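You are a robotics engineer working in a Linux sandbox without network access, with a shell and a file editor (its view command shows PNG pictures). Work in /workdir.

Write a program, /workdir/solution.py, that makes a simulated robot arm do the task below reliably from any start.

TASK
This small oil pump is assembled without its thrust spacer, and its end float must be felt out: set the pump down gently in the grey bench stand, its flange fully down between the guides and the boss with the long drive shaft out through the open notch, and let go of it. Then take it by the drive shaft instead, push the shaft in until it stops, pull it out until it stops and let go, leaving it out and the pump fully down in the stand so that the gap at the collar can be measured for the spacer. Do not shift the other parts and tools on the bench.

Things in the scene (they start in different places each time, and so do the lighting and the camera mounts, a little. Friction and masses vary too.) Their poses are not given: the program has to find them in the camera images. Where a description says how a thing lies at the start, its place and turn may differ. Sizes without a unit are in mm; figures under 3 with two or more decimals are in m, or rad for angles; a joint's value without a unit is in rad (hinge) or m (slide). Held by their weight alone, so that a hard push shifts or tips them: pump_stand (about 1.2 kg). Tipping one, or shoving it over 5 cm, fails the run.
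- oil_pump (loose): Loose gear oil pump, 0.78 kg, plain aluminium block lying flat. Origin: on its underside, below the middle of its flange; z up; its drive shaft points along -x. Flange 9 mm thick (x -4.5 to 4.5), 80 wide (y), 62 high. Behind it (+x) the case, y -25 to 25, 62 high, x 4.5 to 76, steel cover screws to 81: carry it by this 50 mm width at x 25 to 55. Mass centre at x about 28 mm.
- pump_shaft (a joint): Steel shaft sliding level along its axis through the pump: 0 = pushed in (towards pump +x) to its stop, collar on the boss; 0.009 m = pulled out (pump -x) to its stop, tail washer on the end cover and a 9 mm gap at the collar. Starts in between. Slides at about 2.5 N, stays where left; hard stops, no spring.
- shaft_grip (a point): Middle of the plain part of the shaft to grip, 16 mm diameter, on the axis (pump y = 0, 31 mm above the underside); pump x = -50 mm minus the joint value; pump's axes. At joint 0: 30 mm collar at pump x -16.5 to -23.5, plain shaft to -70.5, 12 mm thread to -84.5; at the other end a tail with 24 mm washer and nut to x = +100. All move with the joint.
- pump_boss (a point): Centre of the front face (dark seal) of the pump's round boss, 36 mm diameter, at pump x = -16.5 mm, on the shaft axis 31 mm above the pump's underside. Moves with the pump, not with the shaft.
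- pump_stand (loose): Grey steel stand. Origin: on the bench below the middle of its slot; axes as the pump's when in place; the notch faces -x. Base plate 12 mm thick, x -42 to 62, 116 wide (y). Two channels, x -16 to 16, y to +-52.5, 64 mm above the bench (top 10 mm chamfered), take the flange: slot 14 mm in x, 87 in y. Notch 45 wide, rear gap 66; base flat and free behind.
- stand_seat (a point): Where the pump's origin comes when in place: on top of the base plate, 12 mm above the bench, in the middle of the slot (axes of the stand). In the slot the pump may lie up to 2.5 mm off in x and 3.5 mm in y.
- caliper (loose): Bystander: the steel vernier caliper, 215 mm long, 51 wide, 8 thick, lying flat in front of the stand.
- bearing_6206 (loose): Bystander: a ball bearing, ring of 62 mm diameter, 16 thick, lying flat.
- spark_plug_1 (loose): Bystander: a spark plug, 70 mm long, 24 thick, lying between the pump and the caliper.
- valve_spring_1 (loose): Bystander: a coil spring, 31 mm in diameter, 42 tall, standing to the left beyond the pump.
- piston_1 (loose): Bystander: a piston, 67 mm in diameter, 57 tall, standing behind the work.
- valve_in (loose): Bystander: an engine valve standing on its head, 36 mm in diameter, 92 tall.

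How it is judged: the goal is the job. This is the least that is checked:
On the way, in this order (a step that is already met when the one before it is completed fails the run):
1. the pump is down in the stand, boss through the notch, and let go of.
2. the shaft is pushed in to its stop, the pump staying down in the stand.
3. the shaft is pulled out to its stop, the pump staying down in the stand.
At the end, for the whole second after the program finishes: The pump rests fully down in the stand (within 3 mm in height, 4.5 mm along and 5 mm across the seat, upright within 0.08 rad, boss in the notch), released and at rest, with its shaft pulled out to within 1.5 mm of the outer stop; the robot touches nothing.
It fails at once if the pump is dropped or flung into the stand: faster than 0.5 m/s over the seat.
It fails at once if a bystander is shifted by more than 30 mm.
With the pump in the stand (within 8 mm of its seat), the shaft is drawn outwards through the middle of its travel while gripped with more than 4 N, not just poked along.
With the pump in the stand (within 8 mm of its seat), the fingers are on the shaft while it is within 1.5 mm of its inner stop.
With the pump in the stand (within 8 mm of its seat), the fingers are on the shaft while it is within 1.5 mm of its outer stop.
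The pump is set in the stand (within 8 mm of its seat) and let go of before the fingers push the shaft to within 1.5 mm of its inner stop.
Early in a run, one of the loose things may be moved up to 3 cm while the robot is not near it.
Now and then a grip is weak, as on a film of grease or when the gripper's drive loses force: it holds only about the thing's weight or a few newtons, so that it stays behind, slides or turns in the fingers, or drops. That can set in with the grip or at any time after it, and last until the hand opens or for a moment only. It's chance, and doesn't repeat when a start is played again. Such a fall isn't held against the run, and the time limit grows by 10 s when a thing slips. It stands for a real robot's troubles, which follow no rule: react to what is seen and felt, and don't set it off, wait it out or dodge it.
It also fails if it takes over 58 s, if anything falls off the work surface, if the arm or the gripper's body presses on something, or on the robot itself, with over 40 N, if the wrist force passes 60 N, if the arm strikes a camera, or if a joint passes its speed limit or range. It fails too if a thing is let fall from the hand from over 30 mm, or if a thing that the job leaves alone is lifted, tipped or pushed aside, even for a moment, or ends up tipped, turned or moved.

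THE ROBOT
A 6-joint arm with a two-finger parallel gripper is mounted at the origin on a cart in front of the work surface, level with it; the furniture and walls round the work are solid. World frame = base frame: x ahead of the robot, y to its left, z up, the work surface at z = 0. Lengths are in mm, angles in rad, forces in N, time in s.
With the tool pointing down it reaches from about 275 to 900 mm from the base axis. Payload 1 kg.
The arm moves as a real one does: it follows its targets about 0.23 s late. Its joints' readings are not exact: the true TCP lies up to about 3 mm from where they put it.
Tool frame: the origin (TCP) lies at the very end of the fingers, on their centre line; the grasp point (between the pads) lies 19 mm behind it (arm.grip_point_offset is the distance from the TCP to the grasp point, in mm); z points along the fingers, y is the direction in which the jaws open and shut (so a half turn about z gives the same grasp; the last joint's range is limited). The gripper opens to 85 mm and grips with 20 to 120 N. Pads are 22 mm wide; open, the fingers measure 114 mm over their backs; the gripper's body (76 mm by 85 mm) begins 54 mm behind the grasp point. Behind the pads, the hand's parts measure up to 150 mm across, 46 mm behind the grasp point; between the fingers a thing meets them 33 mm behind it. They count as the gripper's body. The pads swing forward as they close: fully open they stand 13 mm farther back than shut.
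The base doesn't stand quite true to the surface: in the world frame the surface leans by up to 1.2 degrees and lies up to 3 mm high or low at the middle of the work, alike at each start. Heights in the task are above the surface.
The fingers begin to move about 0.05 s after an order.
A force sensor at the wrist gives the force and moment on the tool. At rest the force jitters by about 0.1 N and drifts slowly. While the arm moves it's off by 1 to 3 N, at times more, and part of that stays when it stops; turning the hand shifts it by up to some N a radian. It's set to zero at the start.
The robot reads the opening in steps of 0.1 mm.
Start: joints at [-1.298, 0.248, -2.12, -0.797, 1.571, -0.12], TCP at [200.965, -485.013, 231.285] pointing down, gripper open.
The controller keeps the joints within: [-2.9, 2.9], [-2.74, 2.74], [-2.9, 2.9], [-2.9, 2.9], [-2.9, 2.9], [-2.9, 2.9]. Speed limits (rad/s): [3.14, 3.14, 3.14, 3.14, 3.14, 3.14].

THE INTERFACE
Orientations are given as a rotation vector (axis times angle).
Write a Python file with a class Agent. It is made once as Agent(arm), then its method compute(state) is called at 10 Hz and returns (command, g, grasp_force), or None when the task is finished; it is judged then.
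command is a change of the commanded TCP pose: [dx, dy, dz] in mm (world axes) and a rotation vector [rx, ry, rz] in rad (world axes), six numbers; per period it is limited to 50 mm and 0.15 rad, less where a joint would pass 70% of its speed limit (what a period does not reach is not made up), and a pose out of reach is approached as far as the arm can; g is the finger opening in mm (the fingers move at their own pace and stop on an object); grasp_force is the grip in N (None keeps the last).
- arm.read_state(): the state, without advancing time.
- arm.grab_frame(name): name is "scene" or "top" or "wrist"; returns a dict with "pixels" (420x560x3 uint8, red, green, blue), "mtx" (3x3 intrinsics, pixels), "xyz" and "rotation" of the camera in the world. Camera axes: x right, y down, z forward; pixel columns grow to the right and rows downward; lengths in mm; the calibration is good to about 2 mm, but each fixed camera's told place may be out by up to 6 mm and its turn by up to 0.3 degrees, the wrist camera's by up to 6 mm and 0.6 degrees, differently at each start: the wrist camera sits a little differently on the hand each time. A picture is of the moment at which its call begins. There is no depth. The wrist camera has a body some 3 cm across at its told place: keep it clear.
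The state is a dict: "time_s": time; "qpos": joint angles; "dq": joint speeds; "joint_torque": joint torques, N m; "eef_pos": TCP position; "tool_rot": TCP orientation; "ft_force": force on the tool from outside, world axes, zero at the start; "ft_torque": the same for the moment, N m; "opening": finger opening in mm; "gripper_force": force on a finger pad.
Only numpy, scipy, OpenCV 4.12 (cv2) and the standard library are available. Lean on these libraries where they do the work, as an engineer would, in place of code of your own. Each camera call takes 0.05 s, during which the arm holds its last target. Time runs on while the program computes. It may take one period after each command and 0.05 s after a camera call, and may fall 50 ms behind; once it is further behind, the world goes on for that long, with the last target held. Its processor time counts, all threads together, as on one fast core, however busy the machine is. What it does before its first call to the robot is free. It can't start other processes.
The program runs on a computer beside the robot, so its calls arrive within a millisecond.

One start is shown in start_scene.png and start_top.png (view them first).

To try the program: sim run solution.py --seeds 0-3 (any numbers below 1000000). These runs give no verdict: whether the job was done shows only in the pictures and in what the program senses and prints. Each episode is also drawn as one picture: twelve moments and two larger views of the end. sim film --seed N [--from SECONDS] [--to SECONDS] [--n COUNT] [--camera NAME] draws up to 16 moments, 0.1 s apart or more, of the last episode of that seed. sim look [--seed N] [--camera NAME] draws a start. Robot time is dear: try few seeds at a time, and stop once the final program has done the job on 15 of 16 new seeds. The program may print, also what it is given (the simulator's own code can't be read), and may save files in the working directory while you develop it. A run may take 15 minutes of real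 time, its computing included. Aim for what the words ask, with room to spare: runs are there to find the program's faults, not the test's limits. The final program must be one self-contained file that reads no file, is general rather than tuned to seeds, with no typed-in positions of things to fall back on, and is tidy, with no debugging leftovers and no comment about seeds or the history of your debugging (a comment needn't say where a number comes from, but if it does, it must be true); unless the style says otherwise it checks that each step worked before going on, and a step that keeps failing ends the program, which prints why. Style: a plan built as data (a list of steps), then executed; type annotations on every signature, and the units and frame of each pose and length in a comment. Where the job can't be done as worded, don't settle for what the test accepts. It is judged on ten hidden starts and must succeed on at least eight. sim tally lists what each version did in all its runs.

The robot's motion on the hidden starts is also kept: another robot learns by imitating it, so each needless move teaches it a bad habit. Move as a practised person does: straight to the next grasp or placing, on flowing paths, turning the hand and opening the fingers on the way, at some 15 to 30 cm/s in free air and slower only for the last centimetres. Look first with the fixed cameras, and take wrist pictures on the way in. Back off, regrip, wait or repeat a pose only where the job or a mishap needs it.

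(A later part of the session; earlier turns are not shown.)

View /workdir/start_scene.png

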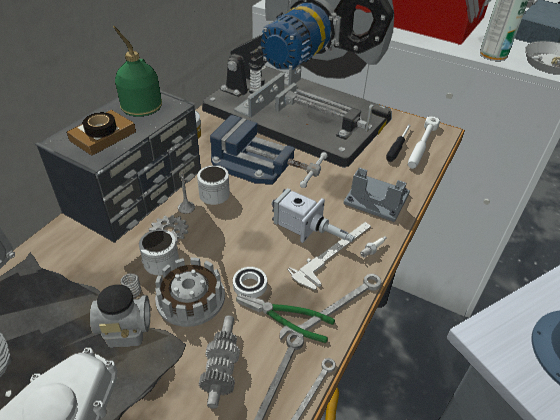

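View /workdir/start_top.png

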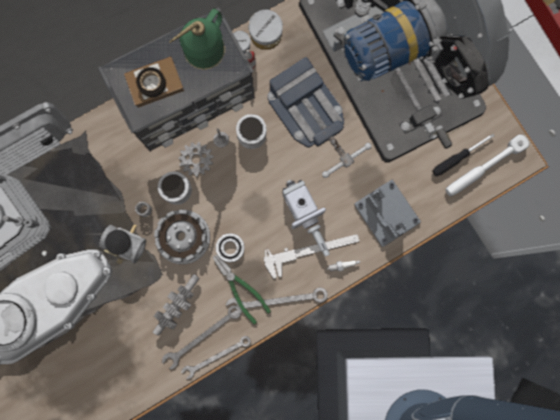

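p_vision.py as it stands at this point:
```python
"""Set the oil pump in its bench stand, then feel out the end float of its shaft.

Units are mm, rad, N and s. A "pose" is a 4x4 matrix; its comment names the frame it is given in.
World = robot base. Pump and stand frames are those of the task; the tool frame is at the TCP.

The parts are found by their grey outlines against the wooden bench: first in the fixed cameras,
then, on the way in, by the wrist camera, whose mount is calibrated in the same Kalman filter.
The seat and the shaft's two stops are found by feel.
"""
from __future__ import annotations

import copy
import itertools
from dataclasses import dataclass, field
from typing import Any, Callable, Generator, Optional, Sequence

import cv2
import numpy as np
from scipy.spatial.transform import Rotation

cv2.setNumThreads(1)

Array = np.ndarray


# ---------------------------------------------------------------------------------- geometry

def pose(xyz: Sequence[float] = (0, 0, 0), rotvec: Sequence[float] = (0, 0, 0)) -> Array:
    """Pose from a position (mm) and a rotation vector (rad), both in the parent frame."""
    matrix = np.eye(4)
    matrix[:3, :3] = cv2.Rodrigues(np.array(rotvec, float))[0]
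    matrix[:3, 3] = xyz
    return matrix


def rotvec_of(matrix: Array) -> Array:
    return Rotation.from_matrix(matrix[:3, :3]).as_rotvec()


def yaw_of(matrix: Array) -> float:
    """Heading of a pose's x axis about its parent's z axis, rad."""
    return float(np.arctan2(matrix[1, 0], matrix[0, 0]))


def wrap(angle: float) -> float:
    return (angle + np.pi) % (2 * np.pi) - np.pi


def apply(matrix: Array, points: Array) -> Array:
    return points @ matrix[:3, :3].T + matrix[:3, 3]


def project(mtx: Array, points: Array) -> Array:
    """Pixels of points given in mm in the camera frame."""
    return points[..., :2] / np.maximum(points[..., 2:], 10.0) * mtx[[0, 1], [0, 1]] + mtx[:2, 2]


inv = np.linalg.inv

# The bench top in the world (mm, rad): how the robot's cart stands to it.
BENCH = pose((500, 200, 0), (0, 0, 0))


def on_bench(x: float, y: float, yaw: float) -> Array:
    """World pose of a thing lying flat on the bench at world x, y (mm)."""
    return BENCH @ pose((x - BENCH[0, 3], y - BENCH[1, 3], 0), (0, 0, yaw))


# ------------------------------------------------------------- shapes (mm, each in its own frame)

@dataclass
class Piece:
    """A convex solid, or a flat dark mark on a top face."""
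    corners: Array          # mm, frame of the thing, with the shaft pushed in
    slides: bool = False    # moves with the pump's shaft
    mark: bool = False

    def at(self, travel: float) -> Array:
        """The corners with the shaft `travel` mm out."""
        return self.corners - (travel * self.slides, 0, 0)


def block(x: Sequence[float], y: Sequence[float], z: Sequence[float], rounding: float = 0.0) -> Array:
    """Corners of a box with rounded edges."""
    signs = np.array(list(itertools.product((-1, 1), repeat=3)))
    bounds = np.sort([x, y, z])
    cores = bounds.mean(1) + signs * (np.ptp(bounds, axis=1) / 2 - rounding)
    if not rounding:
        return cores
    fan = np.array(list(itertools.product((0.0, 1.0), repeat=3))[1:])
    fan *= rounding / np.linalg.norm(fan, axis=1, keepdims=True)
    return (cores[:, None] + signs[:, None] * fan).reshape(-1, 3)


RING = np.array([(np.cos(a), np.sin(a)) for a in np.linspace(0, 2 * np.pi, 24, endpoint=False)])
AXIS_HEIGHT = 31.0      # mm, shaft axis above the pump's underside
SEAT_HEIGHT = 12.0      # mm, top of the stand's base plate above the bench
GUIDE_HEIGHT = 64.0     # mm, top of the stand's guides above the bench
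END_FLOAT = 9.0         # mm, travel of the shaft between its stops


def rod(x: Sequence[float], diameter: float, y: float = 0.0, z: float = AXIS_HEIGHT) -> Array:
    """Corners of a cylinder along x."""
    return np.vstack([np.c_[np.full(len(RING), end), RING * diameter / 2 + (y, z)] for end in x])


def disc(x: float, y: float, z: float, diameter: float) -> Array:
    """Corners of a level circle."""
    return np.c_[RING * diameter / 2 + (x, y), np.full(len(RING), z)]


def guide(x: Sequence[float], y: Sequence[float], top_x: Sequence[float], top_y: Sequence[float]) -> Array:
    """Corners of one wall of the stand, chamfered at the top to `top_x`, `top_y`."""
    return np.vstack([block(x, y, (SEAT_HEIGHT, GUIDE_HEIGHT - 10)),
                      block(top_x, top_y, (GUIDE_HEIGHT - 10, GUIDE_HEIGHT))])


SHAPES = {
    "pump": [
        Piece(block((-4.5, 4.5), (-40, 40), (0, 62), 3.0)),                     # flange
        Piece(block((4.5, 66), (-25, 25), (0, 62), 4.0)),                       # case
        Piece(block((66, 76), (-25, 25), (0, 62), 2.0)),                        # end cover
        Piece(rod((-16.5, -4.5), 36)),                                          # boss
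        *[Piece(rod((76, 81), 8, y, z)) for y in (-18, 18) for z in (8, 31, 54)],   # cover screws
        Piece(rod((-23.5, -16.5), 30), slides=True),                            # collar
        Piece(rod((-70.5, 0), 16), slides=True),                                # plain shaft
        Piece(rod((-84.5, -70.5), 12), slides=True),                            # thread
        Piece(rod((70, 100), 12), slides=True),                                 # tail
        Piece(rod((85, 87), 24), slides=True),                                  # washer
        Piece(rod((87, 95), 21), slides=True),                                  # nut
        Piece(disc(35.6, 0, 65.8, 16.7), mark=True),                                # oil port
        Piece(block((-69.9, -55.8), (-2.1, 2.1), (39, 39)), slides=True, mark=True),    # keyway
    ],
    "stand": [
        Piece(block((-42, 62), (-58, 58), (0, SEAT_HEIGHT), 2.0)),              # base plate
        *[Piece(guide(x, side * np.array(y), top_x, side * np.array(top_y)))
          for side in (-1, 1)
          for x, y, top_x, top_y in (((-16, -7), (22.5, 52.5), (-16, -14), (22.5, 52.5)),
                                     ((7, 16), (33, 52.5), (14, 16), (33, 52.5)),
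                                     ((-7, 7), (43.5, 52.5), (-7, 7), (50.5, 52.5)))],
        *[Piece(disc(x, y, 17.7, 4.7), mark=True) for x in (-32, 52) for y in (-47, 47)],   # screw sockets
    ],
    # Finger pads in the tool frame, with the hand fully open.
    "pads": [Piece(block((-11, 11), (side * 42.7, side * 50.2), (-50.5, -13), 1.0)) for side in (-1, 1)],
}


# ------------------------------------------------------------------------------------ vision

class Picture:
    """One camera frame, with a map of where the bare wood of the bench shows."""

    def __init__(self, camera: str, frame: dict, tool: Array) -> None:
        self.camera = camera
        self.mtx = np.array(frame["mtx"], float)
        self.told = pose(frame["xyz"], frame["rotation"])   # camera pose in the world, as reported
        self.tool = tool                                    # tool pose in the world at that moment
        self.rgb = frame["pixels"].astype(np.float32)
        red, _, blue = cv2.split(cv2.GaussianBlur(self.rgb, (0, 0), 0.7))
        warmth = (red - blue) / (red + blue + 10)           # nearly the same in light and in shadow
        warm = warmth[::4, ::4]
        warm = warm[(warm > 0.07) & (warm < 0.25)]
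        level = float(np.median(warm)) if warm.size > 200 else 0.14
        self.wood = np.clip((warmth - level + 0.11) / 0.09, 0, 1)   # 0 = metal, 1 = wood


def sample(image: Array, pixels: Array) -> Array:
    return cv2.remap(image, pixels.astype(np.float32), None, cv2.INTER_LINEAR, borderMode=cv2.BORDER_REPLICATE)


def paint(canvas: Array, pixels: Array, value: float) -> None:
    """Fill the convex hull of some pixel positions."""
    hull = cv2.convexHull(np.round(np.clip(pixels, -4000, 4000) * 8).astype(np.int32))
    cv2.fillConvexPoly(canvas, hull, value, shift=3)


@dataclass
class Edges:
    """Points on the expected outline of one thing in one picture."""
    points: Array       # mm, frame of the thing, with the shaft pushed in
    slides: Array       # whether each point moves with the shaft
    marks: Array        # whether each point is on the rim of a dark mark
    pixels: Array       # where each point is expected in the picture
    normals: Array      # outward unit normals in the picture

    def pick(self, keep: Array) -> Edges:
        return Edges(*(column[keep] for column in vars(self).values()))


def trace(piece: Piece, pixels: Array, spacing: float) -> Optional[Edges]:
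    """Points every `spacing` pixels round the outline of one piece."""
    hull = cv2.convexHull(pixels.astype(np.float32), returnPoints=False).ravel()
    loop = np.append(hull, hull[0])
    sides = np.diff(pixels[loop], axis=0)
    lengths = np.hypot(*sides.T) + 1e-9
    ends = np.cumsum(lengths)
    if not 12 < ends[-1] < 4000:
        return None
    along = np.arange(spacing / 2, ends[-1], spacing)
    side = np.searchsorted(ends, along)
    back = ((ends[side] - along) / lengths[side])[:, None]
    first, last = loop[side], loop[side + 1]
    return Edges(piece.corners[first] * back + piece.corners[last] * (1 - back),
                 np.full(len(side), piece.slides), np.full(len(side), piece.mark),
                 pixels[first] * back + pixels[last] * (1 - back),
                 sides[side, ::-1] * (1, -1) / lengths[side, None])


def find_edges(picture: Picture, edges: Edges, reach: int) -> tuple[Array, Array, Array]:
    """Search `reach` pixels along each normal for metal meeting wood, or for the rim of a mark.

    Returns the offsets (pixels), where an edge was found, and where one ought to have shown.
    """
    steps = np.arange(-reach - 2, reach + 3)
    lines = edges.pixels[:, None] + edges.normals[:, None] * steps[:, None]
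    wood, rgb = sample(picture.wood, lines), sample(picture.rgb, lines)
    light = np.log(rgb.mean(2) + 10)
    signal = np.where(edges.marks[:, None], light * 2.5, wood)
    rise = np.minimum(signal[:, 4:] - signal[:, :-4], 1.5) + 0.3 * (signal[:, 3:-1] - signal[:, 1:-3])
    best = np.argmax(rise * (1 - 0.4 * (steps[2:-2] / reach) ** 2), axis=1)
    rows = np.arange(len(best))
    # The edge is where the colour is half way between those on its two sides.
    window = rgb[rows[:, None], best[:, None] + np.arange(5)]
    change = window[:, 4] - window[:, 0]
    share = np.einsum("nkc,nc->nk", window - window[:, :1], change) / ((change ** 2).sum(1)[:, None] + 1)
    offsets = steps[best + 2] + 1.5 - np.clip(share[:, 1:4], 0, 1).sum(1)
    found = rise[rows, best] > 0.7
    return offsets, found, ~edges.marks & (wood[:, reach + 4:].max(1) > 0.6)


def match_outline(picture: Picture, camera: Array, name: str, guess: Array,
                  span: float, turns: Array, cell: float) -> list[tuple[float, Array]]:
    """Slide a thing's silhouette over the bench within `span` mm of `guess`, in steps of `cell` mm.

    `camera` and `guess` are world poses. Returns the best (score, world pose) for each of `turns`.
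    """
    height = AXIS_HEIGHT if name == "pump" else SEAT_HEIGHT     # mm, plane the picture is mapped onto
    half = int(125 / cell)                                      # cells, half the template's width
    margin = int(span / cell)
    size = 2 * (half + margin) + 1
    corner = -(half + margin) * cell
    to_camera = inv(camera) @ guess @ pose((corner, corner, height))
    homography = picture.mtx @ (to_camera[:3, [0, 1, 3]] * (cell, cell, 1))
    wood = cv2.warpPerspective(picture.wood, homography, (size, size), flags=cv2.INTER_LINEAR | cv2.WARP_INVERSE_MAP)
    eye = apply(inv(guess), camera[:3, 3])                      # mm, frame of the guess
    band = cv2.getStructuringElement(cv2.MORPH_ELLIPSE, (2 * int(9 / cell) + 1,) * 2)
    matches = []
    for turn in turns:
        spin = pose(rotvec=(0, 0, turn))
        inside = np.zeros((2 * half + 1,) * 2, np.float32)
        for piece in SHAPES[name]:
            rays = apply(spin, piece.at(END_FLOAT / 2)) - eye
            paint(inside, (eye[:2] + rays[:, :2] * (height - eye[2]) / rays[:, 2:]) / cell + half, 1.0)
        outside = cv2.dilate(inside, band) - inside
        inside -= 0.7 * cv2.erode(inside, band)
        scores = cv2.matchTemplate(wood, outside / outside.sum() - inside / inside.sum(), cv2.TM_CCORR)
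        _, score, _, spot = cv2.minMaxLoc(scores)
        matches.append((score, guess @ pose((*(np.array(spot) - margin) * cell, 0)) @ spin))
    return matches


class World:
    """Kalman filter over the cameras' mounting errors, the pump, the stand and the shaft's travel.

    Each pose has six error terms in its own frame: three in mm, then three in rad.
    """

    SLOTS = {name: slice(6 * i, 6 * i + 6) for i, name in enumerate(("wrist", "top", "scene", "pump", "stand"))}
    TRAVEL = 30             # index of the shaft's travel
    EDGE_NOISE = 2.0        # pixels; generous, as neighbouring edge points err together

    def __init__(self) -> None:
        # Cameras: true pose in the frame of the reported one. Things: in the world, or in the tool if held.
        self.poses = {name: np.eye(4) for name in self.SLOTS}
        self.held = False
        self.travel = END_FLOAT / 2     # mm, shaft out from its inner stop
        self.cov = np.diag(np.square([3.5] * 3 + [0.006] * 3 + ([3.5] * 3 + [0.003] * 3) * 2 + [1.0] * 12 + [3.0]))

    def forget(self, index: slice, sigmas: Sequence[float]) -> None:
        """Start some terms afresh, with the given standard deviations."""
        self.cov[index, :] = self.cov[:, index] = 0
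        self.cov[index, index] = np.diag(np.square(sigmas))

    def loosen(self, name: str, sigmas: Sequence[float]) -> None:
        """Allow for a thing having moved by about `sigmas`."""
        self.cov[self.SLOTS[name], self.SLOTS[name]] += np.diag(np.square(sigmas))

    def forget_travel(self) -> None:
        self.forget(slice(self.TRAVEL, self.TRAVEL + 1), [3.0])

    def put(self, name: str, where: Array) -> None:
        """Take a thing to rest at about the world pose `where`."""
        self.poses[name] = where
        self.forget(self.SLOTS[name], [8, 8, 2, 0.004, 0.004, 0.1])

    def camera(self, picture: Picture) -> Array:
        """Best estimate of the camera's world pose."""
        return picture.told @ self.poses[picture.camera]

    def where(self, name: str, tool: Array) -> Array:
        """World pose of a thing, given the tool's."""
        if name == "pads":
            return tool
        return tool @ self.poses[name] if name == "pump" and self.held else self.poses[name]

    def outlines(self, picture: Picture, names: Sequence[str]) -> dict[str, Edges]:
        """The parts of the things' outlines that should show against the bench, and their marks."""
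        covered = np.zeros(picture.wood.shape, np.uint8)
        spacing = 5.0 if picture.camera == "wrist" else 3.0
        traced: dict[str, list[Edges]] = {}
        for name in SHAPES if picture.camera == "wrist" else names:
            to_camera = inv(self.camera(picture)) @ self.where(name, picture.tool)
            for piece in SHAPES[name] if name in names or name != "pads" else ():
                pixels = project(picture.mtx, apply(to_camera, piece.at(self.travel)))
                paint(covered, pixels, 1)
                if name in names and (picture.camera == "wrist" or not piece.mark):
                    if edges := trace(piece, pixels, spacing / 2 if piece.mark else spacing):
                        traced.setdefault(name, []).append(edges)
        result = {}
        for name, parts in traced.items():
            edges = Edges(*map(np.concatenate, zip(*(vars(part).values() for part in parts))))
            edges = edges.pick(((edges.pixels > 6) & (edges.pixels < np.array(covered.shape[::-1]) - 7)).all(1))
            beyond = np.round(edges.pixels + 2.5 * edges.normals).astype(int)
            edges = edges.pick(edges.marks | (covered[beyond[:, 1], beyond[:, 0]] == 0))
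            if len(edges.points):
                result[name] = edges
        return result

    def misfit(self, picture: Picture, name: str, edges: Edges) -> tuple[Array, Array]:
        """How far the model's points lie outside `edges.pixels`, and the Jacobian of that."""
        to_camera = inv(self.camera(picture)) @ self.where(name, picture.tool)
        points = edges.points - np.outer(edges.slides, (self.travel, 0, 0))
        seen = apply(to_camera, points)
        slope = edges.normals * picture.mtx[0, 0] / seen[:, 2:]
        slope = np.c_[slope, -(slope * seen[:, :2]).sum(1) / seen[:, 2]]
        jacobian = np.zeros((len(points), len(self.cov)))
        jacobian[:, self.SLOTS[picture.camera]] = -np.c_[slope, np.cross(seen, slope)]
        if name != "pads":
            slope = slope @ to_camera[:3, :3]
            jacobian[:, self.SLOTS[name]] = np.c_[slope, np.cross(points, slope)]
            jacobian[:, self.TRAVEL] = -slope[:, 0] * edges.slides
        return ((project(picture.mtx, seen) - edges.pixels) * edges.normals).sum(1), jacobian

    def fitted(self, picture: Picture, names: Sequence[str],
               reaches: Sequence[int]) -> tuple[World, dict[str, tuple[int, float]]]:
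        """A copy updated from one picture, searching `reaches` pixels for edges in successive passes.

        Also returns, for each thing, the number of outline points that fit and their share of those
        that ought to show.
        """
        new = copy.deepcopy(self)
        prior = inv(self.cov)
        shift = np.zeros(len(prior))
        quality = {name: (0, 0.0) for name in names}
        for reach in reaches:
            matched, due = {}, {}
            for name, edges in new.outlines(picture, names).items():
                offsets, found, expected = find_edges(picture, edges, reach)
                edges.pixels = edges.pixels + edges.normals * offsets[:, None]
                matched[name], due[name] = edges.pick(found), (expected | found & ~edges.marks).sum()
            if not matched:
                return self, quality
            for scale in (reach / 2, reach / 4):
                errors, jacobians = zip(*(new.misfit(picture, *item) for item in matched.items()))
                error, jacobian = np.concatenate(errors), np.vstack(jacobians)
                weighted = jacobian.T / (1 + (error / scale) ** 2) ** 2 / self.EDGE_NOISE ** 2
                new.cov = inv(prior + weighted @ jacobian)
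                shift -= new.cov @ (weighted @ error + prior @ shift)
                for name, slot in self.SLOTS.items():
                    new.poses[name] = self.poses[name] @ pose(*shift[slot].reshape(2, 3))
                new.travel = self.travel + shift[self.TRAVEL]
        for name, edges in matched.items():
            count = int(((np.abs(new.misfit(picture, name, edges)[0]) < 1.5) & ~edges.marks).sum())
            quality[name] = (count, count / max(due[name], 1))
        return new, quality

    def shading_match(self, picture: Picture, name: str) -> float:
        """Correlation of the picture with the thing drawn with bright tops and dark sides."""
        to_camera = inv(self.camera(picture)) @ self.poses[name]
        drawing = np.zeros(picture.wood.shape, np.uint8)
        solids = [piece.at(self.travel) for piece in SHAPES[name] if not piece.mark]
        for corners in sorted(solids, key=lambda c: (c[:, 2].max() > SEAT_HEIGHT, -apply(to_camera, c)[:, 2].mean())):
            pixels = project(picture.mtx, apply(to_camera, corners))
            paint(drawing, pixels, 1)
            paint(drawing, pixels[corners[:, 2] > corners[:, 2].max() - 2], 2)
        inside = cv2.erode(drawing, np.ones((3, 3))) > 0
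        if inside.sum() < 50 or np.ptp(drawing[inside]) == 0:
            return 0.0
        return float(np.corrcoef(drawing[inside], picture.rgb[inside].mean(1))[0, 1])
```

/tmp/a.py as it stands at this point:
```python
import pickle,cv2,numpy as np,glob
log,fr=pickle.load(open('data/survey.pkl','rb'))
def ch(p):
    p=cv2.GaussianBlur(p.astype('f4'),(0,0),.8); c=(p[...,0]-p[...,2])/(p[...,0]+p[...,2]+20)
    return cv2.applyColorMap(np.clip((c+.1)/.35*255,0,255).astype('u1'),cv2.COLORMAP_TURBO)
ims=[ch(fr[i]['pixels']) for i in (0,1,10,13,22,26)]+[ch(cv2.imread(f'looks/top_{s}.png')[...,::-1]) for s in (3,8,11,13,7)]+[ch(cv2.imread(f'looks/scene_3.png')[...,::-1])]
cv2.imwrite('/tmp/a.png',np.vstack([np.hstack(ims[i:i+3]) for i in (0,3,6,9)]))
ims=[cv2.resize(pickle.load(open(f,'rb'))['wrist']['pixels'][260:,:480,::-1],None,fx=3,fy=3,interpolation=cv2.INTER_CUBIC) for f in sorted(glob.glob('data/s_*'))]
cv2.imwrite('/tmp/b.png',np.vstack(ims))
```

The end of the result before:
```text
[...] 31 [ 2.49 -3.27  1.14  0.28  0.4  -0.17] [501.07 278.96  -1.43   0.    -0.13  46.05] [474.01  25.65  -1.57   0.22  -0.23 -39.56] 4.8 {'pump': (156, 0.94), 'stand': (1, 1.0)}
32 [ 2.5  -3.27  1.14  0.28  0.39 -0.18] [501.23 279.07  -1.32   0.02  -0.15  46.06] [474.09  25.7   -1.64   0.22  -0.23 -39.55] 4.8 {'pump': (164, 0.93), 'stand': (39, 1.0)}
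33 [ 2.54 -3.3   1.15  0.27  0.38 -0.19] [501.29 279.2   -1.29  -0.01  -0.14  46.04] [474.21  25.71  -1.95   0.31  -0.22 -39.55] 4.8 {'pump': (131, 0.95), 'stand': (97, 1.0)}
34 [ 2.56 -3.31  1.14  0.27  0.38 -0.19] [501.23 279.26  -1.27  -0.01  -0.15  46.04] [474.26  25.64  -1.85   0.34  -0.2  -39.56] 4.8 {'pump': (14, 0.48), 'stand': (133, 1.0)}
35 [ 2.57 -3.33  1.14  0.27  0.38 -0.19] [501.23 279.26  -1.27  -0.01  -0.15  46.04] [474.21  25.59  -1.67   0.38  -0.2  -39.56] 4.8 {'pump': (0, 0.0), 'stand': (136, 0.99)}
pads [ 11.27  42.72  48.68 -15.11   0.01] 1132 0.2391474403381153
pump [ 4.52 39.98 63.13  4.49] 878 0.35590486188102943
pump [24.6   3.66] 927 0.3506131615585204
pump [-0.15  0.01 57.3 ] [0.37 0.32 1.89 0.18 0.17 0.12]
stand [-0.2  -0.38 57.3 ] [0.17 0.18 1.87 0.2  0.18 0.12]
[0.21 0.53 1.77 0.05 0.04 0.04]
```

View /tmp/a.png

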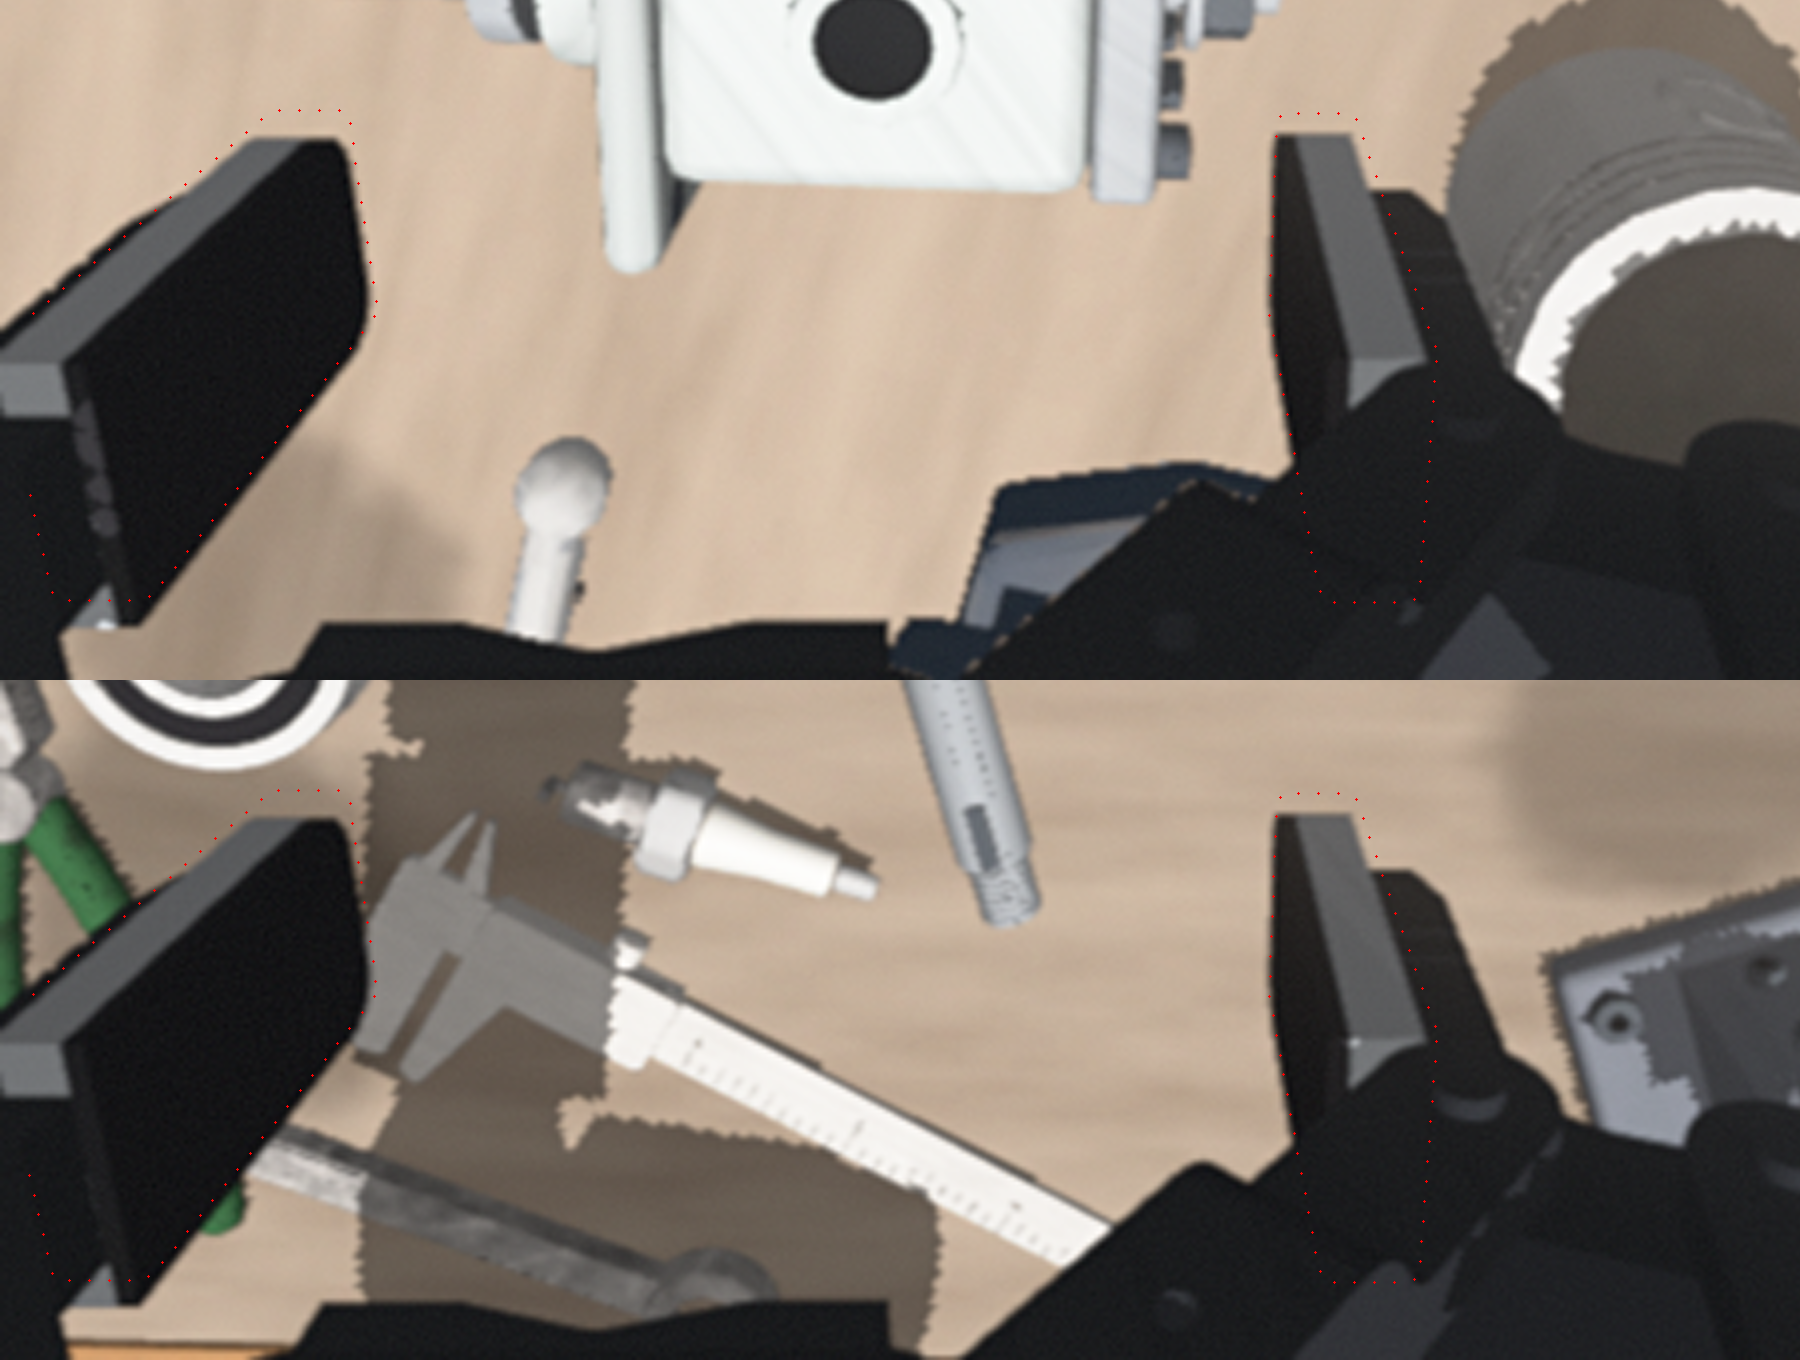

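```bash
cd /workdir; python - <<'E'
s=open('p_vision.py').read()
a=s.index("# The bench top in the world");b=s.index("# ------------------------------------------------------------- shapes")
s=s[:a]+"\n"+s[b:]
s=s.replace("block((-11, 11), (side * 42.7, side * 50.2), (-50.5, -13), 1.0)","block((-11.2, 11.2), (side * 42.7, side * 48.7), (-52, -14.5))")
s=s.replace("(-40, 40), (0, 62), 3.0)","(-40, 40), (0, 62), 3.5)").replace("(0, SEAT_HEIGHT), 2.0)","(0, SEAT_HEIGHT), 2.3)")
s=s.replace("[8, 8, 2, 0.004, 0.004, 0.1]","[8, 8, 3, 0.005, 0.005, 0.1]")
s+='''

def find_on_bench(world: World, name: str, top: Picture, scene: Picture) -> Optional[World]:
    """Search the whole working area with the two fixed cameras for a thing lying flat."""
    turns = np.radians(np.arange(0, 360, 8))
    matches = match_outline(top, world.camera(top), name, WORK_AREA, WORK_SPAN, turns, 4.0)
    best, best_merit = None, 1.4
    for _, where in sorted(matches, key=lambda match: -match[0])[:6]:
        trial = copy.deepcopy(world)
        trial.put(name, where)
        trial, above = trial.fitted(top, name, (5, 3))
        trial, aside = trial.fitted(scene, name, (8, 4, 3))
        merit = above.share + aside.share + trial.shading_match(scene, name) / 2
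        if merit > best_merit:
            best, best_merit = trial, merit
    return best


def follow(world: World, name: str, picture: Picture, may_have_moved: bool) -> tuple[World, Fit]:
    """Update one thing from a wrist picture; if it is not where it was, search close by for it."""
    new, fit = world.fitted(picture, name, (12, 6, 3))
    if may_have_moved and fit.due >= 40 and fit.share < 0.8:
        turns = np.radians(np.arange(-24, 25, 6))
        matches = match_outline(picture, world.camera(picture), name, world.poses[name], 45, turns, 2.5)
        trial = copy.deepcopy(world)
        trial.put(name, max(matches, key=lambda match: match[0])[1])
        trial, refit = trial.fitted(picture, name, (12, 6, 3))
        if refit.count >= 60 and refit.share > max(0.8, fit.share + 0.1):
            return trial, refit
    return (new if fit.good else world), fit
'''
# one thing per fit
a=s.index("    def outlines(");b=s.index("    def misfit(")
s=s[:a]+'''    def outline(self, picture: Picture, name: str) -> Optional[Edges]:
        """The part of a thing's outline that should show against the bench, and its marks."""
        close_up = picture.camera == "wrist"
        covered = np.zeros(picture.wood.shape, np.uint8)
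        parts = []
        for other in {name, "pump", "stand"} if close_up else {name}:
            to_camera = inv(self.camera(picture)) @ self.where(other, picture.tool)
            for piece in SHAPES[other]:
                pixels = project(picture.mtx, apply(to_camera, piece.at(self.travel)))
                paint(covered, pixels, 1)
                if other == name and (close_up or not piece.mark):
                    parts.append(trace(piece, pixels, 5.0 if close_up and not piece.mark else 2.5))
        if not any(parts):
            return None
        edges = Edges(*map(np.concatenate, zip(*(vars(part).values() for part in parts if part))))
        edges = edges.pick(((edges.pixels > 6) & (edges.pixels < np.array(covered.shape[::-1]) - 7)).all(1))
        beyond = np.round(edges.pixels + 2.5 * edges.normals).astype(int)
        edges = edges.pick(edges.marks | (covered[beyond[:, 1], beyond[:, 0]] == 0))
        return edges if len(edges.points) >= 10 else None

'''+s[b:]
a=s.index("    def fitted(");b=s.index("    def shading_match(")
s=s[:a]+'''    def fitted(self, picture: Picture, name: str, reaches: Sequence[int]) -> tuple[World, Fit]:
        """A copy updated from one thing in one picture, in passes that search `reaches` pixels for edges."""
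        new = copy.deepcopy(self)
        prior = inv(self.cov)
        shift = np.zeros(len(prior))
        for reach in reaches:
            edges = new.outline(picture, name)
            if edges is None:
                return self, Fit(0, 0)
            offsets, found, due = find_edges(picture, edges, reach)
            edges.pixels = edges.pixels + edges.normals * offsets[:, None]
            edges = edges.pick(found)
            for scale in (reach / 2, reach / 4):
                error, jacobian = new.misfit(picture, name, edges)
                weighted = jacobian.T / (1 + (error / scale) ** 2) ** 2 / self.EDGE_NOISE ** 2
                new.cov = inv(prior + weighted @ jacobian)
                shift -= new.cov @ (weighted @ error + prior @ shift)
                for key, slot in self.SLOTS.items():
                    new.poses[key] = self.poses[key] @ pose(*shift[slot].reshape(2, 3))
                new.travel = self.travel + shift[self.TRAVEL]
        close = np.abs(new.misfit(picture, name, edges)[0]) < 1.5
        return new, Fit(int(close.sum()), int((due | found).sum()))

'''+s[b:]
s=s.replace('''def trace(piece''','''@dataclass
class Fit:
    """How well a thing's model fits a picture."""
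    count: int          # edge points that lie on the model's outline
    due: int            # edge points that ought to

    @property
    def share(self) -> float:
        return self.count / max(self.due, 1)

    @property
    def good(self) -> bool:
        return self.count >= 30 and self.share >= 0.7


def trace(piece''')
s=s.replace("class Picture:",'''WORK_AREA = pose((500, 200, 0))     # world, middle of the part of the bench that is searched
WORK_SPAN = 350.0                   # mm, half its width


class Picture:''')
open('p_vision.py','w').write(s)
E
cat > p_motion.py <<'E'


# ------------------------------------------------------------------------------------ motion

Motion = Generator[None, None, Any]     # yields once per control period

START = np.array([200.965, -485.013, 231.285, -1.178])  # commanded TCP at the start: world mm, and heading
PERIOD = 0.1            # s
SPEED = 290.0           # mm/s, across free air
TURN_ARM = 230.0        # mm per rad, to weigh a turn of the hand against a move
CLIMB = 200.0           # mm/s, up or down in free air
BRAKE = 550.0           # mm/s^2
ACCELERATION = 800.0    # mm/s^2
WRIST_RANGE = 2.8       # rad, usable range of the last joint either way


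class Mishap(Exception):
    """A step did not work; the message says why."""


def hand_pose(place: Array) -> Array:
    """World pose of the tool pointing down at `place`: world x, y, z (mm) and heading (rad)."""
    return pose(place[:3], (0, 0, place[3])) @ pose(rotvec=(np.pi, 0, 0))


def approach_speed(distance: float, limit: float, dt: float) -> float:
    """Highest speed (mm/s) from which the hand can still stop within `distance` mm."""
    lead = BRAKE * dt / 2
    return min(limit, distance / dt, np.sqrt(2 * BRAKE * distance + lead ** 2) - lead)


def stride(move: Array) -> float:
    """Size in mm of a level move given as x, y, z, heading; its turn counts if that takes longer."""
    return max(np.hypot(move[0], move[1]), abs(move[3]) * TURN_ARM)


class Hand:
    """The commanded place of the downward-pointing tool, and what the robot senses."""

    def __init__(self, state: dict) -> None:
        self.target = START.copy()      # world x, y, z (mm) and heading of the tool's x axis (rad, unwrapped)
        self.sent = START.copy()        # the same, as far as it has been sent to the arm
        self.velocity = np.zeros(4)     # of the target, mm/s and rad/s
        self.opening = 85.0             # mm, commanded
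        self.grip = 70.0                # N, commanded
        self.time = state["time_s"]
        self.sense(state)

    def sense(self, state: dict) -> None:
        self.dt = float(np.clip(state["time_s"] - self.time, PERIOD, 1.5 * PERIOD))
        self.time = state["time_s"]
        self.tool = pose(state["eef_pos"], state["tool_rot"])       # world
        heading = self.sent[3] + wrap(yaw_of(self.tool) - self.sent[3])
        self.place = np.r_[state["eef_pos"], heading]               # measured, in the terms of `target`
        self.force = np.array(state["ft_force"])                    # N, world
        self.width = state["opening"]                               # mm

    def command(self) -> tuple[Array, float, float]:
        """The step towards the target, cut down to what the arm does in one period."""
        step = self.target - self.sent
        swing = wrap(np.arctan2(self.target[1], self.target[0]) - np.arctan2(self.sent[1], self.sent[0]))
        step /= max(1.0, np.linalg.norm(step[:3]) / 48, abs(step[3]) / 0.148, abs(step[3] - swing) / 0.2)
        self.sent = self.sent + step
        return np.r_[step[:3], 0.0, 0.0, step[3]], self.opening, self.grip

    def steer(self, goal: Array, climb: float = CLIMB) -> None:
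        """Advance the target one period towards `goal`; level moves and turns end together."""
        gap = goal - self.target
        wanted = gap * approach_speed(stride(gap), SPEED, self.dt) / max(stride(gap), 1e-9)
        wanted[2] = np.sign(gap[2]) * approach_speed(abs(gap[2]), climb, self.dt)
        change = wanted - self.velocity
        most = ACCELERATION * self.dt
        rise = np.clip(change[2], -most, most)
        change /= max(1.0, stride(change) / most)
        change[2] = rise
        self.velocity = self.velocity + change
        self.target = self.target + self.velocity * self.dt

    def halt(self) -> None:
        """Stop where the arm now is."""
        self.target = self.place.copy()
        self.velocity = np.zeros(4)

    def arc(self, goal: Callable[[], Array], leave: float, cruise: float, gate: float, descent: float) -> Motion:
        """Rise, cross over and come straight down on `goal()`, which may change on the way.

        Heights are the TCP's, world mm: it moves sideways once above `leave`, stays at or below
        `cruise`, and passes below `gate` only when lined up, at `descent` mm/s.
        """
        clear = lined_up = False
        while True:
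            end = goal()
            left = stride(end - self.target)
            clear = clear or self.target[2] >= leave or left < 3
            lined_up = lined_up or (left < 1 and stride(end - self.place) < 4)
            aim = end.copy() if clear else self.target.copy()
            if not lined_up:
                aim[2] = max(end[2], min(cruise, gate + np.sqrt(60 * max(left - 1, 0))))
            near = aim[2] < self.target[2] < gate + 10
            self.steer(aim, descent if near else CLIMB)
            yield
            if lined_up and abs(self.target[2] - end[2]) < 0.3:
                self.velocity = np.zeros(4)
                return


# ----------------------------------------------------------------------------------- the job

CASE_GRIP = np.array([35.0, 0.0, 21.0])                 # mm, pump frame: TCP when carrying
SHAFT_GRIP = np.array([-50.0, 0.0, AXIS_HEIGHT - 12])   # mm, pump frame, shaft pushed in: TCP on the shaft
CASE_WIDTH, SHAFT_WIDTH = 50.0, 16.0                    # mm
FINGER_ROOM = 16.0                                      # mm, opening beyond the width of what is taken
PUMP_HEIGHT = 66.0                                      # mm, to the top of the oil port
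CARRY_HEIGHT = 84.0                                     # mm, pump's underside above the bench
SEAT = pose((0, 0, SEAT_HEIGHT))                        # pump's pose in the stand frame when in place
STOP_FORCE = 6.5                                        # N, well above the shaft's sliding friction
MAX_TRIES = 3


@dataclass
class Step:
    name: str
    action: Callable[..., Motion]
    arguments: dict = field(default_factory=dict)


class Agent:
    def __init__(self, arm: Any) -> None:
        self.arm = arm
        self.world = World()
        self.hand = Hand(arm.read_state())
        self.heading = 0.0          # rad, world, unwrapped: about where the tool's x axis is to point
        self.flip = 0.0             # rad, 0 or pi: tool heading less pump heading
        self.watching = False       # whether wrist pictures are being taken
        self.last_look = 0.0        # s
        self.seen = {"pump": -np.inf, "stand": -np.inf}     # s, last good fit in a wrist picture
        self.pad_views = 0
        self.free_force = np.zeros(3)   # N, world: the sensor's reading with the hand empty
        self.run = self.execute(PLAN)

    def compute(self, state: dict) -> Optional[tuple[Array, float, float]]:
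        if self.watching and state["time_s"] - self.last_look > 0.3:
            self.look()
            state = self.arm.read_state()
        self.hand.sense(state)
        try:
            next(self.run)
        except StopIteration:
            return None
        return self.hand.command()

    def execute(self, plan: Sequence[Step]) -> Motion:
        index = 0
        while index < len(plan):
            step = plan[index]
            print(f"{self.hand.time:5.1f} s  {step.name}")
            try:
                yield from step.action(self, **step.arguments)
                index += 1
            except Mishap as mishap:
                print(f"Giving up on '{step.name}': {mishap}")
                return

    # Seeing

    def picture(self, camera: str) -> Picture:
        state = self.arm.read_state()
        return Picture(camera, self.arm.grab_frame(camera), pose(state["eef_pos"], state["tool_rot"]))

    def look(self) -> None:
        """Take a wrist picture and update whatever shows in it."""
        self.last_look = self.hand.time + PERIOD
        picture = self.picture("wrist")
        if self.pad_views < 3 and self.hand.width > 85:
            new, fit = self.world.fitted(picture, "pads", (24, 12, 6, 3))
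            if fit.count >= 45 and fit.share > 0.6:
                self.world = new
                self.pad_views += 1
        for name in ("pump", "stand"):
            in_hand = name == "pump" and self.world.held
            self.world.loosen(name, [0.5, 0.05, 0.5, 0.001, 0.01, 0.001] if in_hand else [0.3] * 3 + [0.001] * 3)
            self.world, fit = follow(self.world, name, picture, not in_hand)
            if fit.good:
                self.seen[name] = self.last_look

    def pump(self) -> Array:
        """The pump's world pose."""
        return self.world.where("pump", self.hand.tool)

    def offset_from_seat(self) -> Array:
        """The pump's pose in the frame it would have if exactly in place."""
        return inv(self.world.poses["stand"] @ SEAT) @ self.pump()

    def over(self, pump: Array, point: Array) -> Array:
        """Hand place with the TCP at `point` (mm, pump frame) of a pump at a world pose."""
        return np.r_[apply(pump, point), self.heading + wrap(yaw_of(pump) + self.flip - self.heading)]

    def choose_grasp(self) -> None:
        """Of the two ways round to take the case, pick the one with the least turning, mainly when laden."""
        pump, stand = self.world.poses["pump"], self.world.poses["stand"]
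        options = []
        for flip in (0.0, np.pi):
            bearings = np.array([np.arctan2(at[1, 3], at[0, 3]) for at in (pump, stand)]) - 0.11
            wrists = wrap(bearings - (yaw_of(pump) + flip, yaw_of(stand) + flip))
            take, put = bearings - wrists
            excess = max(np.abs(wrists).max() - WRIST_RANGE + 0.15, 0)
            options.append((abs(take - self.hand.target[3]) + 2 * abs(put - take) + 100 * excess, flip, take, put))
        _, self.flip, self.heading, self.seat_heading = min(options)

    # Steps

    def survey(self) -> Motion:
        top, scene = self.picture("top"), self.picture("scene")
        for name in ("stand", "pump"):
            found = find_on_bench(self.world, name, top, scene)
            if found is None:
                raise Mishap(f"the fixed cameras do not show the {name}")
            self.world = found
        yield from ()

    def reach_case(self) -> Motion:
        hand = self.hand
        self.choose_grasp()
        self.watching = True
        gate = self.pump()[2, 3] + PUMP_HEIGHT + 8
        for _ in hand.arc(lambda: self.over(self.pump(), CASE_GRIP), gate, START[2], gate, 110):
            if hand.target[2] < gate + 70:
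                hand.opening = CASE_WIDTH + FINGER_ROOM
            yield

    def close_on(self, width: float, grip: float) -> Motion:
        hand = self.hand
        self.watching = False
        while np.abs(hand.target - hand.place)[2] > 4:
            yield
        self.free_force = hand.force
        hand.opening, hand.grip = 0.0, grip
        started, before = hand.time, np.inf
        while hand.time - started < 0.25 or before - hand.width > 0.3:
            before = hand.width
            yield
        if abs(hand.width - width) > 3:
            raise Mishap(f"the fingers closed to {hand.width:.1f} mm instead of {width:.0f}")

    def carry(self) -> Motion:
        hand, world = self.hand, self.world
        bench = self.pump()[2, 3]
        world.poses["pump"], world.held = inv(hand.tool) @ self.pump(), True
        world.loosen("pump", [0.5, 1, 0.5, 0.01, 0.005, 0.02])
        self.heading = self.seat_heading
        self.watching = True

        def above_seat() -> Array:
            tool = self.world.poses["stand"] @ SEAT @ inv(self.world.poses["pump"])
            return np.r_[tool[:3, 3] + (0, 0, 4), self.heading + wrap(yaw_of(tool) - self.heading)]

        base = bench + CASE_GRIP[2]
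        for _ in hand.arc(above_seat, base + 55, base + CARRY_HEIGHT, base + GUIDE_HEIGHT + 6, 60):
            yield

    def seat(self) -> Motion:
        hand = self.hand
        self.watching = False
        hanging = hand.force[2]
        while hand.force[2] - hanging < 5:
            hand.target[2] -= 0.7
            yield
        hand.halt()
        yield

    def let_go(self, width: float) -> Motion:
        hand, world = self.hand, self.world
        if world.held:
            world.poses["pump"], world.held = self.pump(), False
        world.loosen("pump", [1, 1, 1, 0.01, 0.01, 0.01])
        hand.opening = width + FINGER_ROOM
        while hand.width < width + 5:
            yield

    def reach_shaft(self) -> Motion:
        hand = self.hand
        self.watching = True
        top = self.pump()[2, 3] + PUMP_HEIGHT
        for _ in hand.arc(lambda: self.over(self.pump(), SHAFT_GRIP - (self.world.travel, 0, 0)),
                          top - 8, top + 14, top - 15, 110):
            if hand.place[2] > top:
                hand.opening = SHAFT_WIDTH + FINGER_ROOM
            yield

    def slide_to_stop(self, direction: float) -> Motion:
        hand = self.hand
        axis = direction * self.world.poses["stand"][:3, 0]
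        start = hand.place[:3].copy()
        while (self.free_force - hand.force) @ axis < STOP_FORCE + 2:
            if (hand.place[:3] - start) @ axis > 18:
                raise Mishap("no stop was felt")
            hand.target[:3] += axis * 0.8
            yield
        hand.halt()
        self.world.travel = 0.0 if direction > 0 else END_FLOAT
        yield

    def withdraw(self) -> Motion:
        hand = self.hand
        self.world.forget_travel()
        self.watching = True
        goal = hand.target + (0, 0, 110, 0)
        while hand.place[2] < goal[2] - 2:
            hand.steer(goal)
            yield


PLAN = [
    Step("find the pump and the stand", Agent.survey),
    Step("reach for the case", Agent.reach_case),
    Step("grip the case", Agent.close_on, {"width": CASE_WIDTH, "grip": 80.0}),
    Step("carry the pump into the stand", Agent.carry),
    Step("set the pump down", Agent.seat),
    Step("let go of the case", Agent.let_go, {"width": CASE_WIDTH}),
    Step("reach for the shaft", Agent.reach_shaft),
    Step("grip the shaft", Agent.close_on, {"width": SHAFT_WIDTH, "grip": 40.0}),
    Step("push the shaft in", Agent.slide_to_stop, {"direction": 1.0}),
    Step("pull the shaft out", Agent.slide_to_stop, {"direction": -1.0}),
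    Step("let go of the shaft", Agent.let_go, {"width": SHAFT_WIDTH}),
    Step("withdraw and check", Agent.withdraw),
]
E
cat > p_dev.py <<'E'


import pickle as _pk, os as _os, time as _tm
_Base=Agent; _follow=follow; _fits=[]
def follow(w,n,p,m):
    r=_follow(w,n,p,m); _fits.append((n,r[1].count,r[1].due)); return r
class Agent(_Base):
    def __init__(self,arm):
        self.L=[];self.F=[];super().__init__(arm)
        self.fn='/workdir/data/run_%d_%d.pkl'%(_tm.time(),_os.getpid());print(self.fn)
        self.fh=open(self.fn,'wb')
    def picture(self,c):
        s=self.arm.read_state();f=self.arm.grab_frame(c);f['name']=c;f['state']=s;self.F.append(f)
        return Picture(c,f,pose(s['eef_pos'],s['tool_rot']))
    def compute(self,s):
        t=_tm.process_time();_fits.clear();self.F=[]
        r=super().compute(s);w=self.world
        _pk.dump(dict(s=s,target=self.hand.target.copy(),op=self.hand.opening,poses=dict(w.poses),held=w.held,travel=w.travel,cov=w.cov.copy(),fits=list(_fits),F=self.F,cpu=_tm.process_time()-t,pads=self.pad_views),self.fh);self.fh.flush()
        return r
E
cat > show.py <<'E'
import sys,pickle,glob
from solution import *
np.set_printoptions(precision=1,suppress=True,linewidth=250,floatmode='fixed')
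def load(fn):
    L=[];f=open(fn,'rb')
    while True:
        try:L.append(pickle.load(f))
        except EOFError:return L
def d(T): return np.r_[T[:3,3],np.degrees(Rotation.from_matrix(T[:3,:3]).as_euler('xyz'))]
def world(r):
    w=World();w.poses=dict(r['poses']);w.held=r['held'];w.travel=r['travel'];w.cov=r['cov'].copy();return w
def pic(f): return Picture(f['name'],f,pose(f['state']['eef_pos'],f['state']['tool_rot']))
def draw(w,p,k=1):
    im=cv2.resize(p.rgb[...,::-1].astype('u1'),None,fx=k,fy=k,interpolation=cv2.INTER_CUBIC)
    for n,c in(('pump',(0,0,255)),('stand',(255,0,0))):
        e=w.outline(p,n)
        if e:
            for q,m in zip(e.pixels,e.marks): cv2.circle(im,tuple(np.round((q+.5)*k-.5).astype(int)),1,(0,255,0) if m else c,-1)
    return im
def sheet(ims,n=4):
    while len(ims)%n: ims.append(ims[0]*0)
    cv2.imwrite('/tmp/a.png',np.vstack([np.hstack(ims[i:i+n]) for i in range(0,len(ims),n)]))
if __name__=='__main__':
    fn=glob.glob('data/run_*%s*'%sys.argv[1]);L=load(sorted(fn)[-1]);t0,t1=map(float,sys.argv[2:4]);ims=[]
    for r in L:
        s=r['s'];t=s['time_s']
        if not t0<=t<=t1: continue
        w=world(r);tool=pose(s['eef_pos'],s['tool_rot']);Rs=w.poses['stand'][:3,:3]
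        print('%5.2f'%t,s['eef_pos'],'%4.0f'%np.degrees(yaw_of(tool)),'e',(r['target'][:3]-s['eef_pos'])@Rs,'F',s['ft_force']@Rs,'My %.2f'%(s['ft_torque']@tool[:3,1]),'o %.1f g %.0f'%(s['opening'],s['gripper_force']),'%dms'%(r['cpu']*1e3) if r['cpu']>.01 else '')
        if r['F']:
            print('      ',r['fits'],r['pads'],'pump',d(w.poses['pump']),'stand',d(w.poses['stand']),'tr %.1f'%w.travel,'rel',d(inv(w.poses['stand']@SEAT)@w.where('pump',tool)))
            for f in r['F']: ims.append(cv2.putText(draw(w,pic(f)),'%.1f'%t,(5,25),0,.8,(0,0,255),2))
    if ims: sheet(ims[::int(np.ceil(len(ims)/16))])
E
cat > mk.sh <<'E'
cat p_vision.py p_motion.py > solution.py; cat solution.py p_dev.py > dev.py
E
sh mk.sh
cat > /tmp/t4.py <<'E'
import sys;sys.path.insert(0,'/workdir')
from show import *
import time,subprocess,os
ref=pickle.load(open('/workdir/data/s_0_941.pkl','rb'));sift=cv2.SIFT_create()
K={c:sift.detectAndCompute(cv2.cvtColor(ref[c]['pixels'],cv2.COLOR_RGB2GRAY),None) for c in('top','scene')}
ims=[]
for s in range(1,41):
    P={}
    for c in K:
        fn=f'/workdir/looks/{c}_{s}.png'
        if not os.path.exists(fn): os.rename(subprocess.check_output(f'sim look --seed {s} --camera {c}',shell=True,text=True).split()[1],fn)
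        im=cv2.imread(fn)[...,::-1].copy();k,ds=sift.detectAndCompute(cv2.cvtColor(im,cv2.COLOR_RGB2GRAY),None)
        m=[a for a,b in cv2.BFMatcher().knnMatch(ds,K[c][1],2) if a.distance<.75*b.distance]
        H,_=cv2.findHomography(np.float32([k[a.queryIdx].pt for a in m]),np.float32([K[c][0][a.trainIdx].pt for a in m]),cv2.RANSAC,2)
        P[c]=Picture(c,dict(ref[c],pixels=cv2.warpPerspective(im,H,(560,420),flags=cv2.INTER_CUBIC)),np.eye(4))
    w=World();t=time.process_time()
    for n in('stand','pump'):
        v=find_on_bench(w,n,P['top'],P['scene'])
        if v is None: print('FAIL',n)
        else: w=v
    print(s,d(w.poses['stand'])[[0,1,5]],d(w.poses['pump'])[[0,1,5]],'%.1f %.2fs'%(w.travel,time.process_time()-t),[round(w.fitted(P[c],n,(3,))[1].share,2) for n in('stand','pump') for c in P],[round(w.shading_match(P['scene'],n),2) for n in('stand','pump')])
E
python /tmp/t4.py
```

```text
1 [470.2  32.3 -38.5] [506.2 302.0  45.0] 4.2 0.18s [0.98, 0.99, 0.9, 0.96] [0.67, 0.72]
2 [435.3  98.6 -42.4] [458.9 248.5 120.0] 5.2 0.18s [1.0, 0.95, 0.93, 0.96] [0.61, 0.66]
3 [435.3  79.3 -55.6] [425.6 307.3  54.5] 4.2 0.18s [0.86, 0.97, 0.74, 0.89] [0.73, 0.72]
4 [463.8 133.6 -60.7] [552.8 327.8 156.3] 4.9 0.18s [0.92, 0.94, 0.82, 0.95] [0.74, 0.72]
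5 [470.0 160.6 -69.7] [ 539.2  334.7 -118.5] 4.1 0.18s [0.98, 0.98, 0.85, 0.92] [0.71, 0.8]
6 [493.7 122.8 -65.6] [524.0 334.8 -57.9] 4.3 0.17s [0.98, 0.91, 0.74, 0.92] [0.71, 0.72]
7 [466.6 136.3 -52.9] [ 535.5  355.3 -126.1] 5.0 0.18s [0.75, 0.97, 0.81, 0.95] [0.73, 0.73]
8 [468.0 176.3 -47.1] [496.6 323.9 -32.9] 3.8 0.18s [0.91, 0.96, 0.79, 0.9] [0.73, 0.67]
9 [492.5 105.6 -38.1] [524.2 339.7 133.7] 3.9 0.19s [0.88, 0.99, 0.75, 0.97] [0.73, 0.73]
10 [466.2  82.3 -76.1] [545.1 341.9 116.3] 4.0 0.19s [0.9, 0.98, 0.96, 0.96] [0.67, 0.64]
11 [482.6  46.5 -83.2] [ 519.8  339.6 -105.9] 4.7 0.19s [0.99, 0.99, 0.97, 0.97] [0.46, 0.62]
12 [459.2 190.4 -75.0] [524.0 287.4  21.2] 4.9 0.19s [0.98, 0.93, 0.84, 0.95] [0.7, 0.76]
13 [538.8 219.7 -71.5] [507.2 370.3  41.2] 4.8 0.19s [0.99, 0.97, 0.92, 0.89] [0.71, 0.73]
14 [506.9  94.4 -44.3] [496.2 357.4  95.5] 4.6 0.18s [0.98, 0.82, 0.86, 0.89] [0.69, 0.55]
15 [491.5  47.1 -82.3] [469.8 351.7  -7.8] 4.6 0.18s [0.93, 0.99, 0.75, 0.95] [0.69, 0.74]
16 [493.8  52.1 -68.0] [548.8 316.9 118.9] 3.7 0.18s [0.87, 0.91, 0.84, 0.86] [0.67, 0.72]
17 [476.3  69.6 -65.4] [ 535.3  375.1 -158.5] 4.3 0.19s [0.92, 0.96, 0.89, 0.91] [0.67, 0.69]
18 [469.1  86.7 -83.4] [480.9 397.7  38.6] 3.9 0.20s [0.97, 0.99, 0.86, 0.94] [0.7, 0.69]
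19 [459.6  66.2 -79.9] [520.4 315.4  78.9] 4.3 0.19s [0.87, 0.95, 0.82, 0.92] [0.68, 0.65]
20 [448.4 127.5 -72.9] [540.7 301.6  71.7] 5.1 0.20s [0.98, 0.93, 0.93, 0.97] [0.37, 0.56]
21 [503.3 116.5 -79.6] [535.9 343.7  77.5] 5.2 0.19s [0.98, 0.99, 0.79, 0.95] [0.68, 0.76]
22 [459.2 164.0 -54.4] [497.0 393.7 -49.5] 3.9 0.20s [0.94, 0.99, 0.87, 0.91] [0.75, 0.72]
23 [486.2  79.7 -78.5] [508.8 317.3 149.3] 4.4 0.20s [0.97, 0.95, 0.93, 0.95] [-0.09, 0.6]
24 [452.0  92.9 -59.7] [ 495.9  287.1 -103.2] 5.1 0.18s [0.79, 0.99, 0.67, 0.92] [0.7, 0.74]
25 [458.9  46.3 -65.9] [506.0 349.2 -71.2] 3.8 0.19s [0.87, 0.87, 0.88, 0.96] [0.57, 0.71]
26 [492.0  87.1 -78.2] [509.6 351.4  37.8] 4.7 0.18s [0.94, 1.0, 0.86, 0.92] [0.72, 0.7]
27 [476.8 148.4 -81.8] [487.4 302.8 174.9] 5.3 0.19s [0.93, 0.98, 0.93, 0.99] [0.68, 0.74]
28 [484.2  84.5 -82.4] [461.0 271.9 120.8] 4.6 0.20s [0.9, 0.97, 0.87, 0.98] [0.7, 0.74]
29 [486.0 143.6 -52.9] [513.8 332.1 -12.8] 4.2 0.18s [0.94, 0.98, 0.95, 0.94] [0.71, 0.65]
30 [467.5  57.9 -56.9] [502.6 361.7 -27.2] 4.2 0.19s [0.87, 0.99, 0.8, 0.97] [0.59, 0.65]
31 [473.3  31.8 -52.3] [503.6 256.7  57.7] 4.1 0.19s [0.8, 0.92, 0.9, 0.85] [0.69, 0.75]
32 [453.6  53.8 -68.7] [487.4 342.6  -1.6] 4.4 0.18s [0.78, 0.97, 0.92, 0.96] [0.77, 0.71]
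33 [480.7  39.2 -63.7] [468.3 220.1  58.9] 4.1 0.18s [0.85, 0.95, 0.86, 0.89] [0.65, 0.62]
34 [482.9 145.9 -45.2] [512.3 329.5 138.0] 3.7 0.18s [0.82, 0.89, 0.73, 0.97] [0.74, 0.73]
35 [472.0 165.7 -39.4] [514.7 346.0 111.7] 4.1 0.19s [0.92, 0.91, 0.78, 0.94] [0.66, 0.7]
36 [472.6 156.2 -65.1] [519.7 311.6 -31.9] 4.0 0.18s [0.94, 0.93, 0.79, 0.88] [0.7, 0.7]
37 [452.1  95.4 -50.5] [528.8 327.2 -98.7] 3.7 0.17s [0.91, 0.9, 0.97, 0.88] [0.71, 0.73]
38 [447.0  62.8 -53.6] [ 494.7  281.7 -112.5] 4.8 0.18s [0.96, 0.96, 0.85, 0.91] [0.73, 0.75]
39 [458.9  58.4 -69.5] [543.6 346.1 118.7] 4.5 0.17s [0.93, 0.87, 0.95, 0.95] [0.71, 0.72]
40 [466.4  70.5 -81.8] [ 520.0  361.3 -103.8] 4.6 0.18s [0.98, 1.0, 0.83, 0.9] [0.72, 0.73]
```

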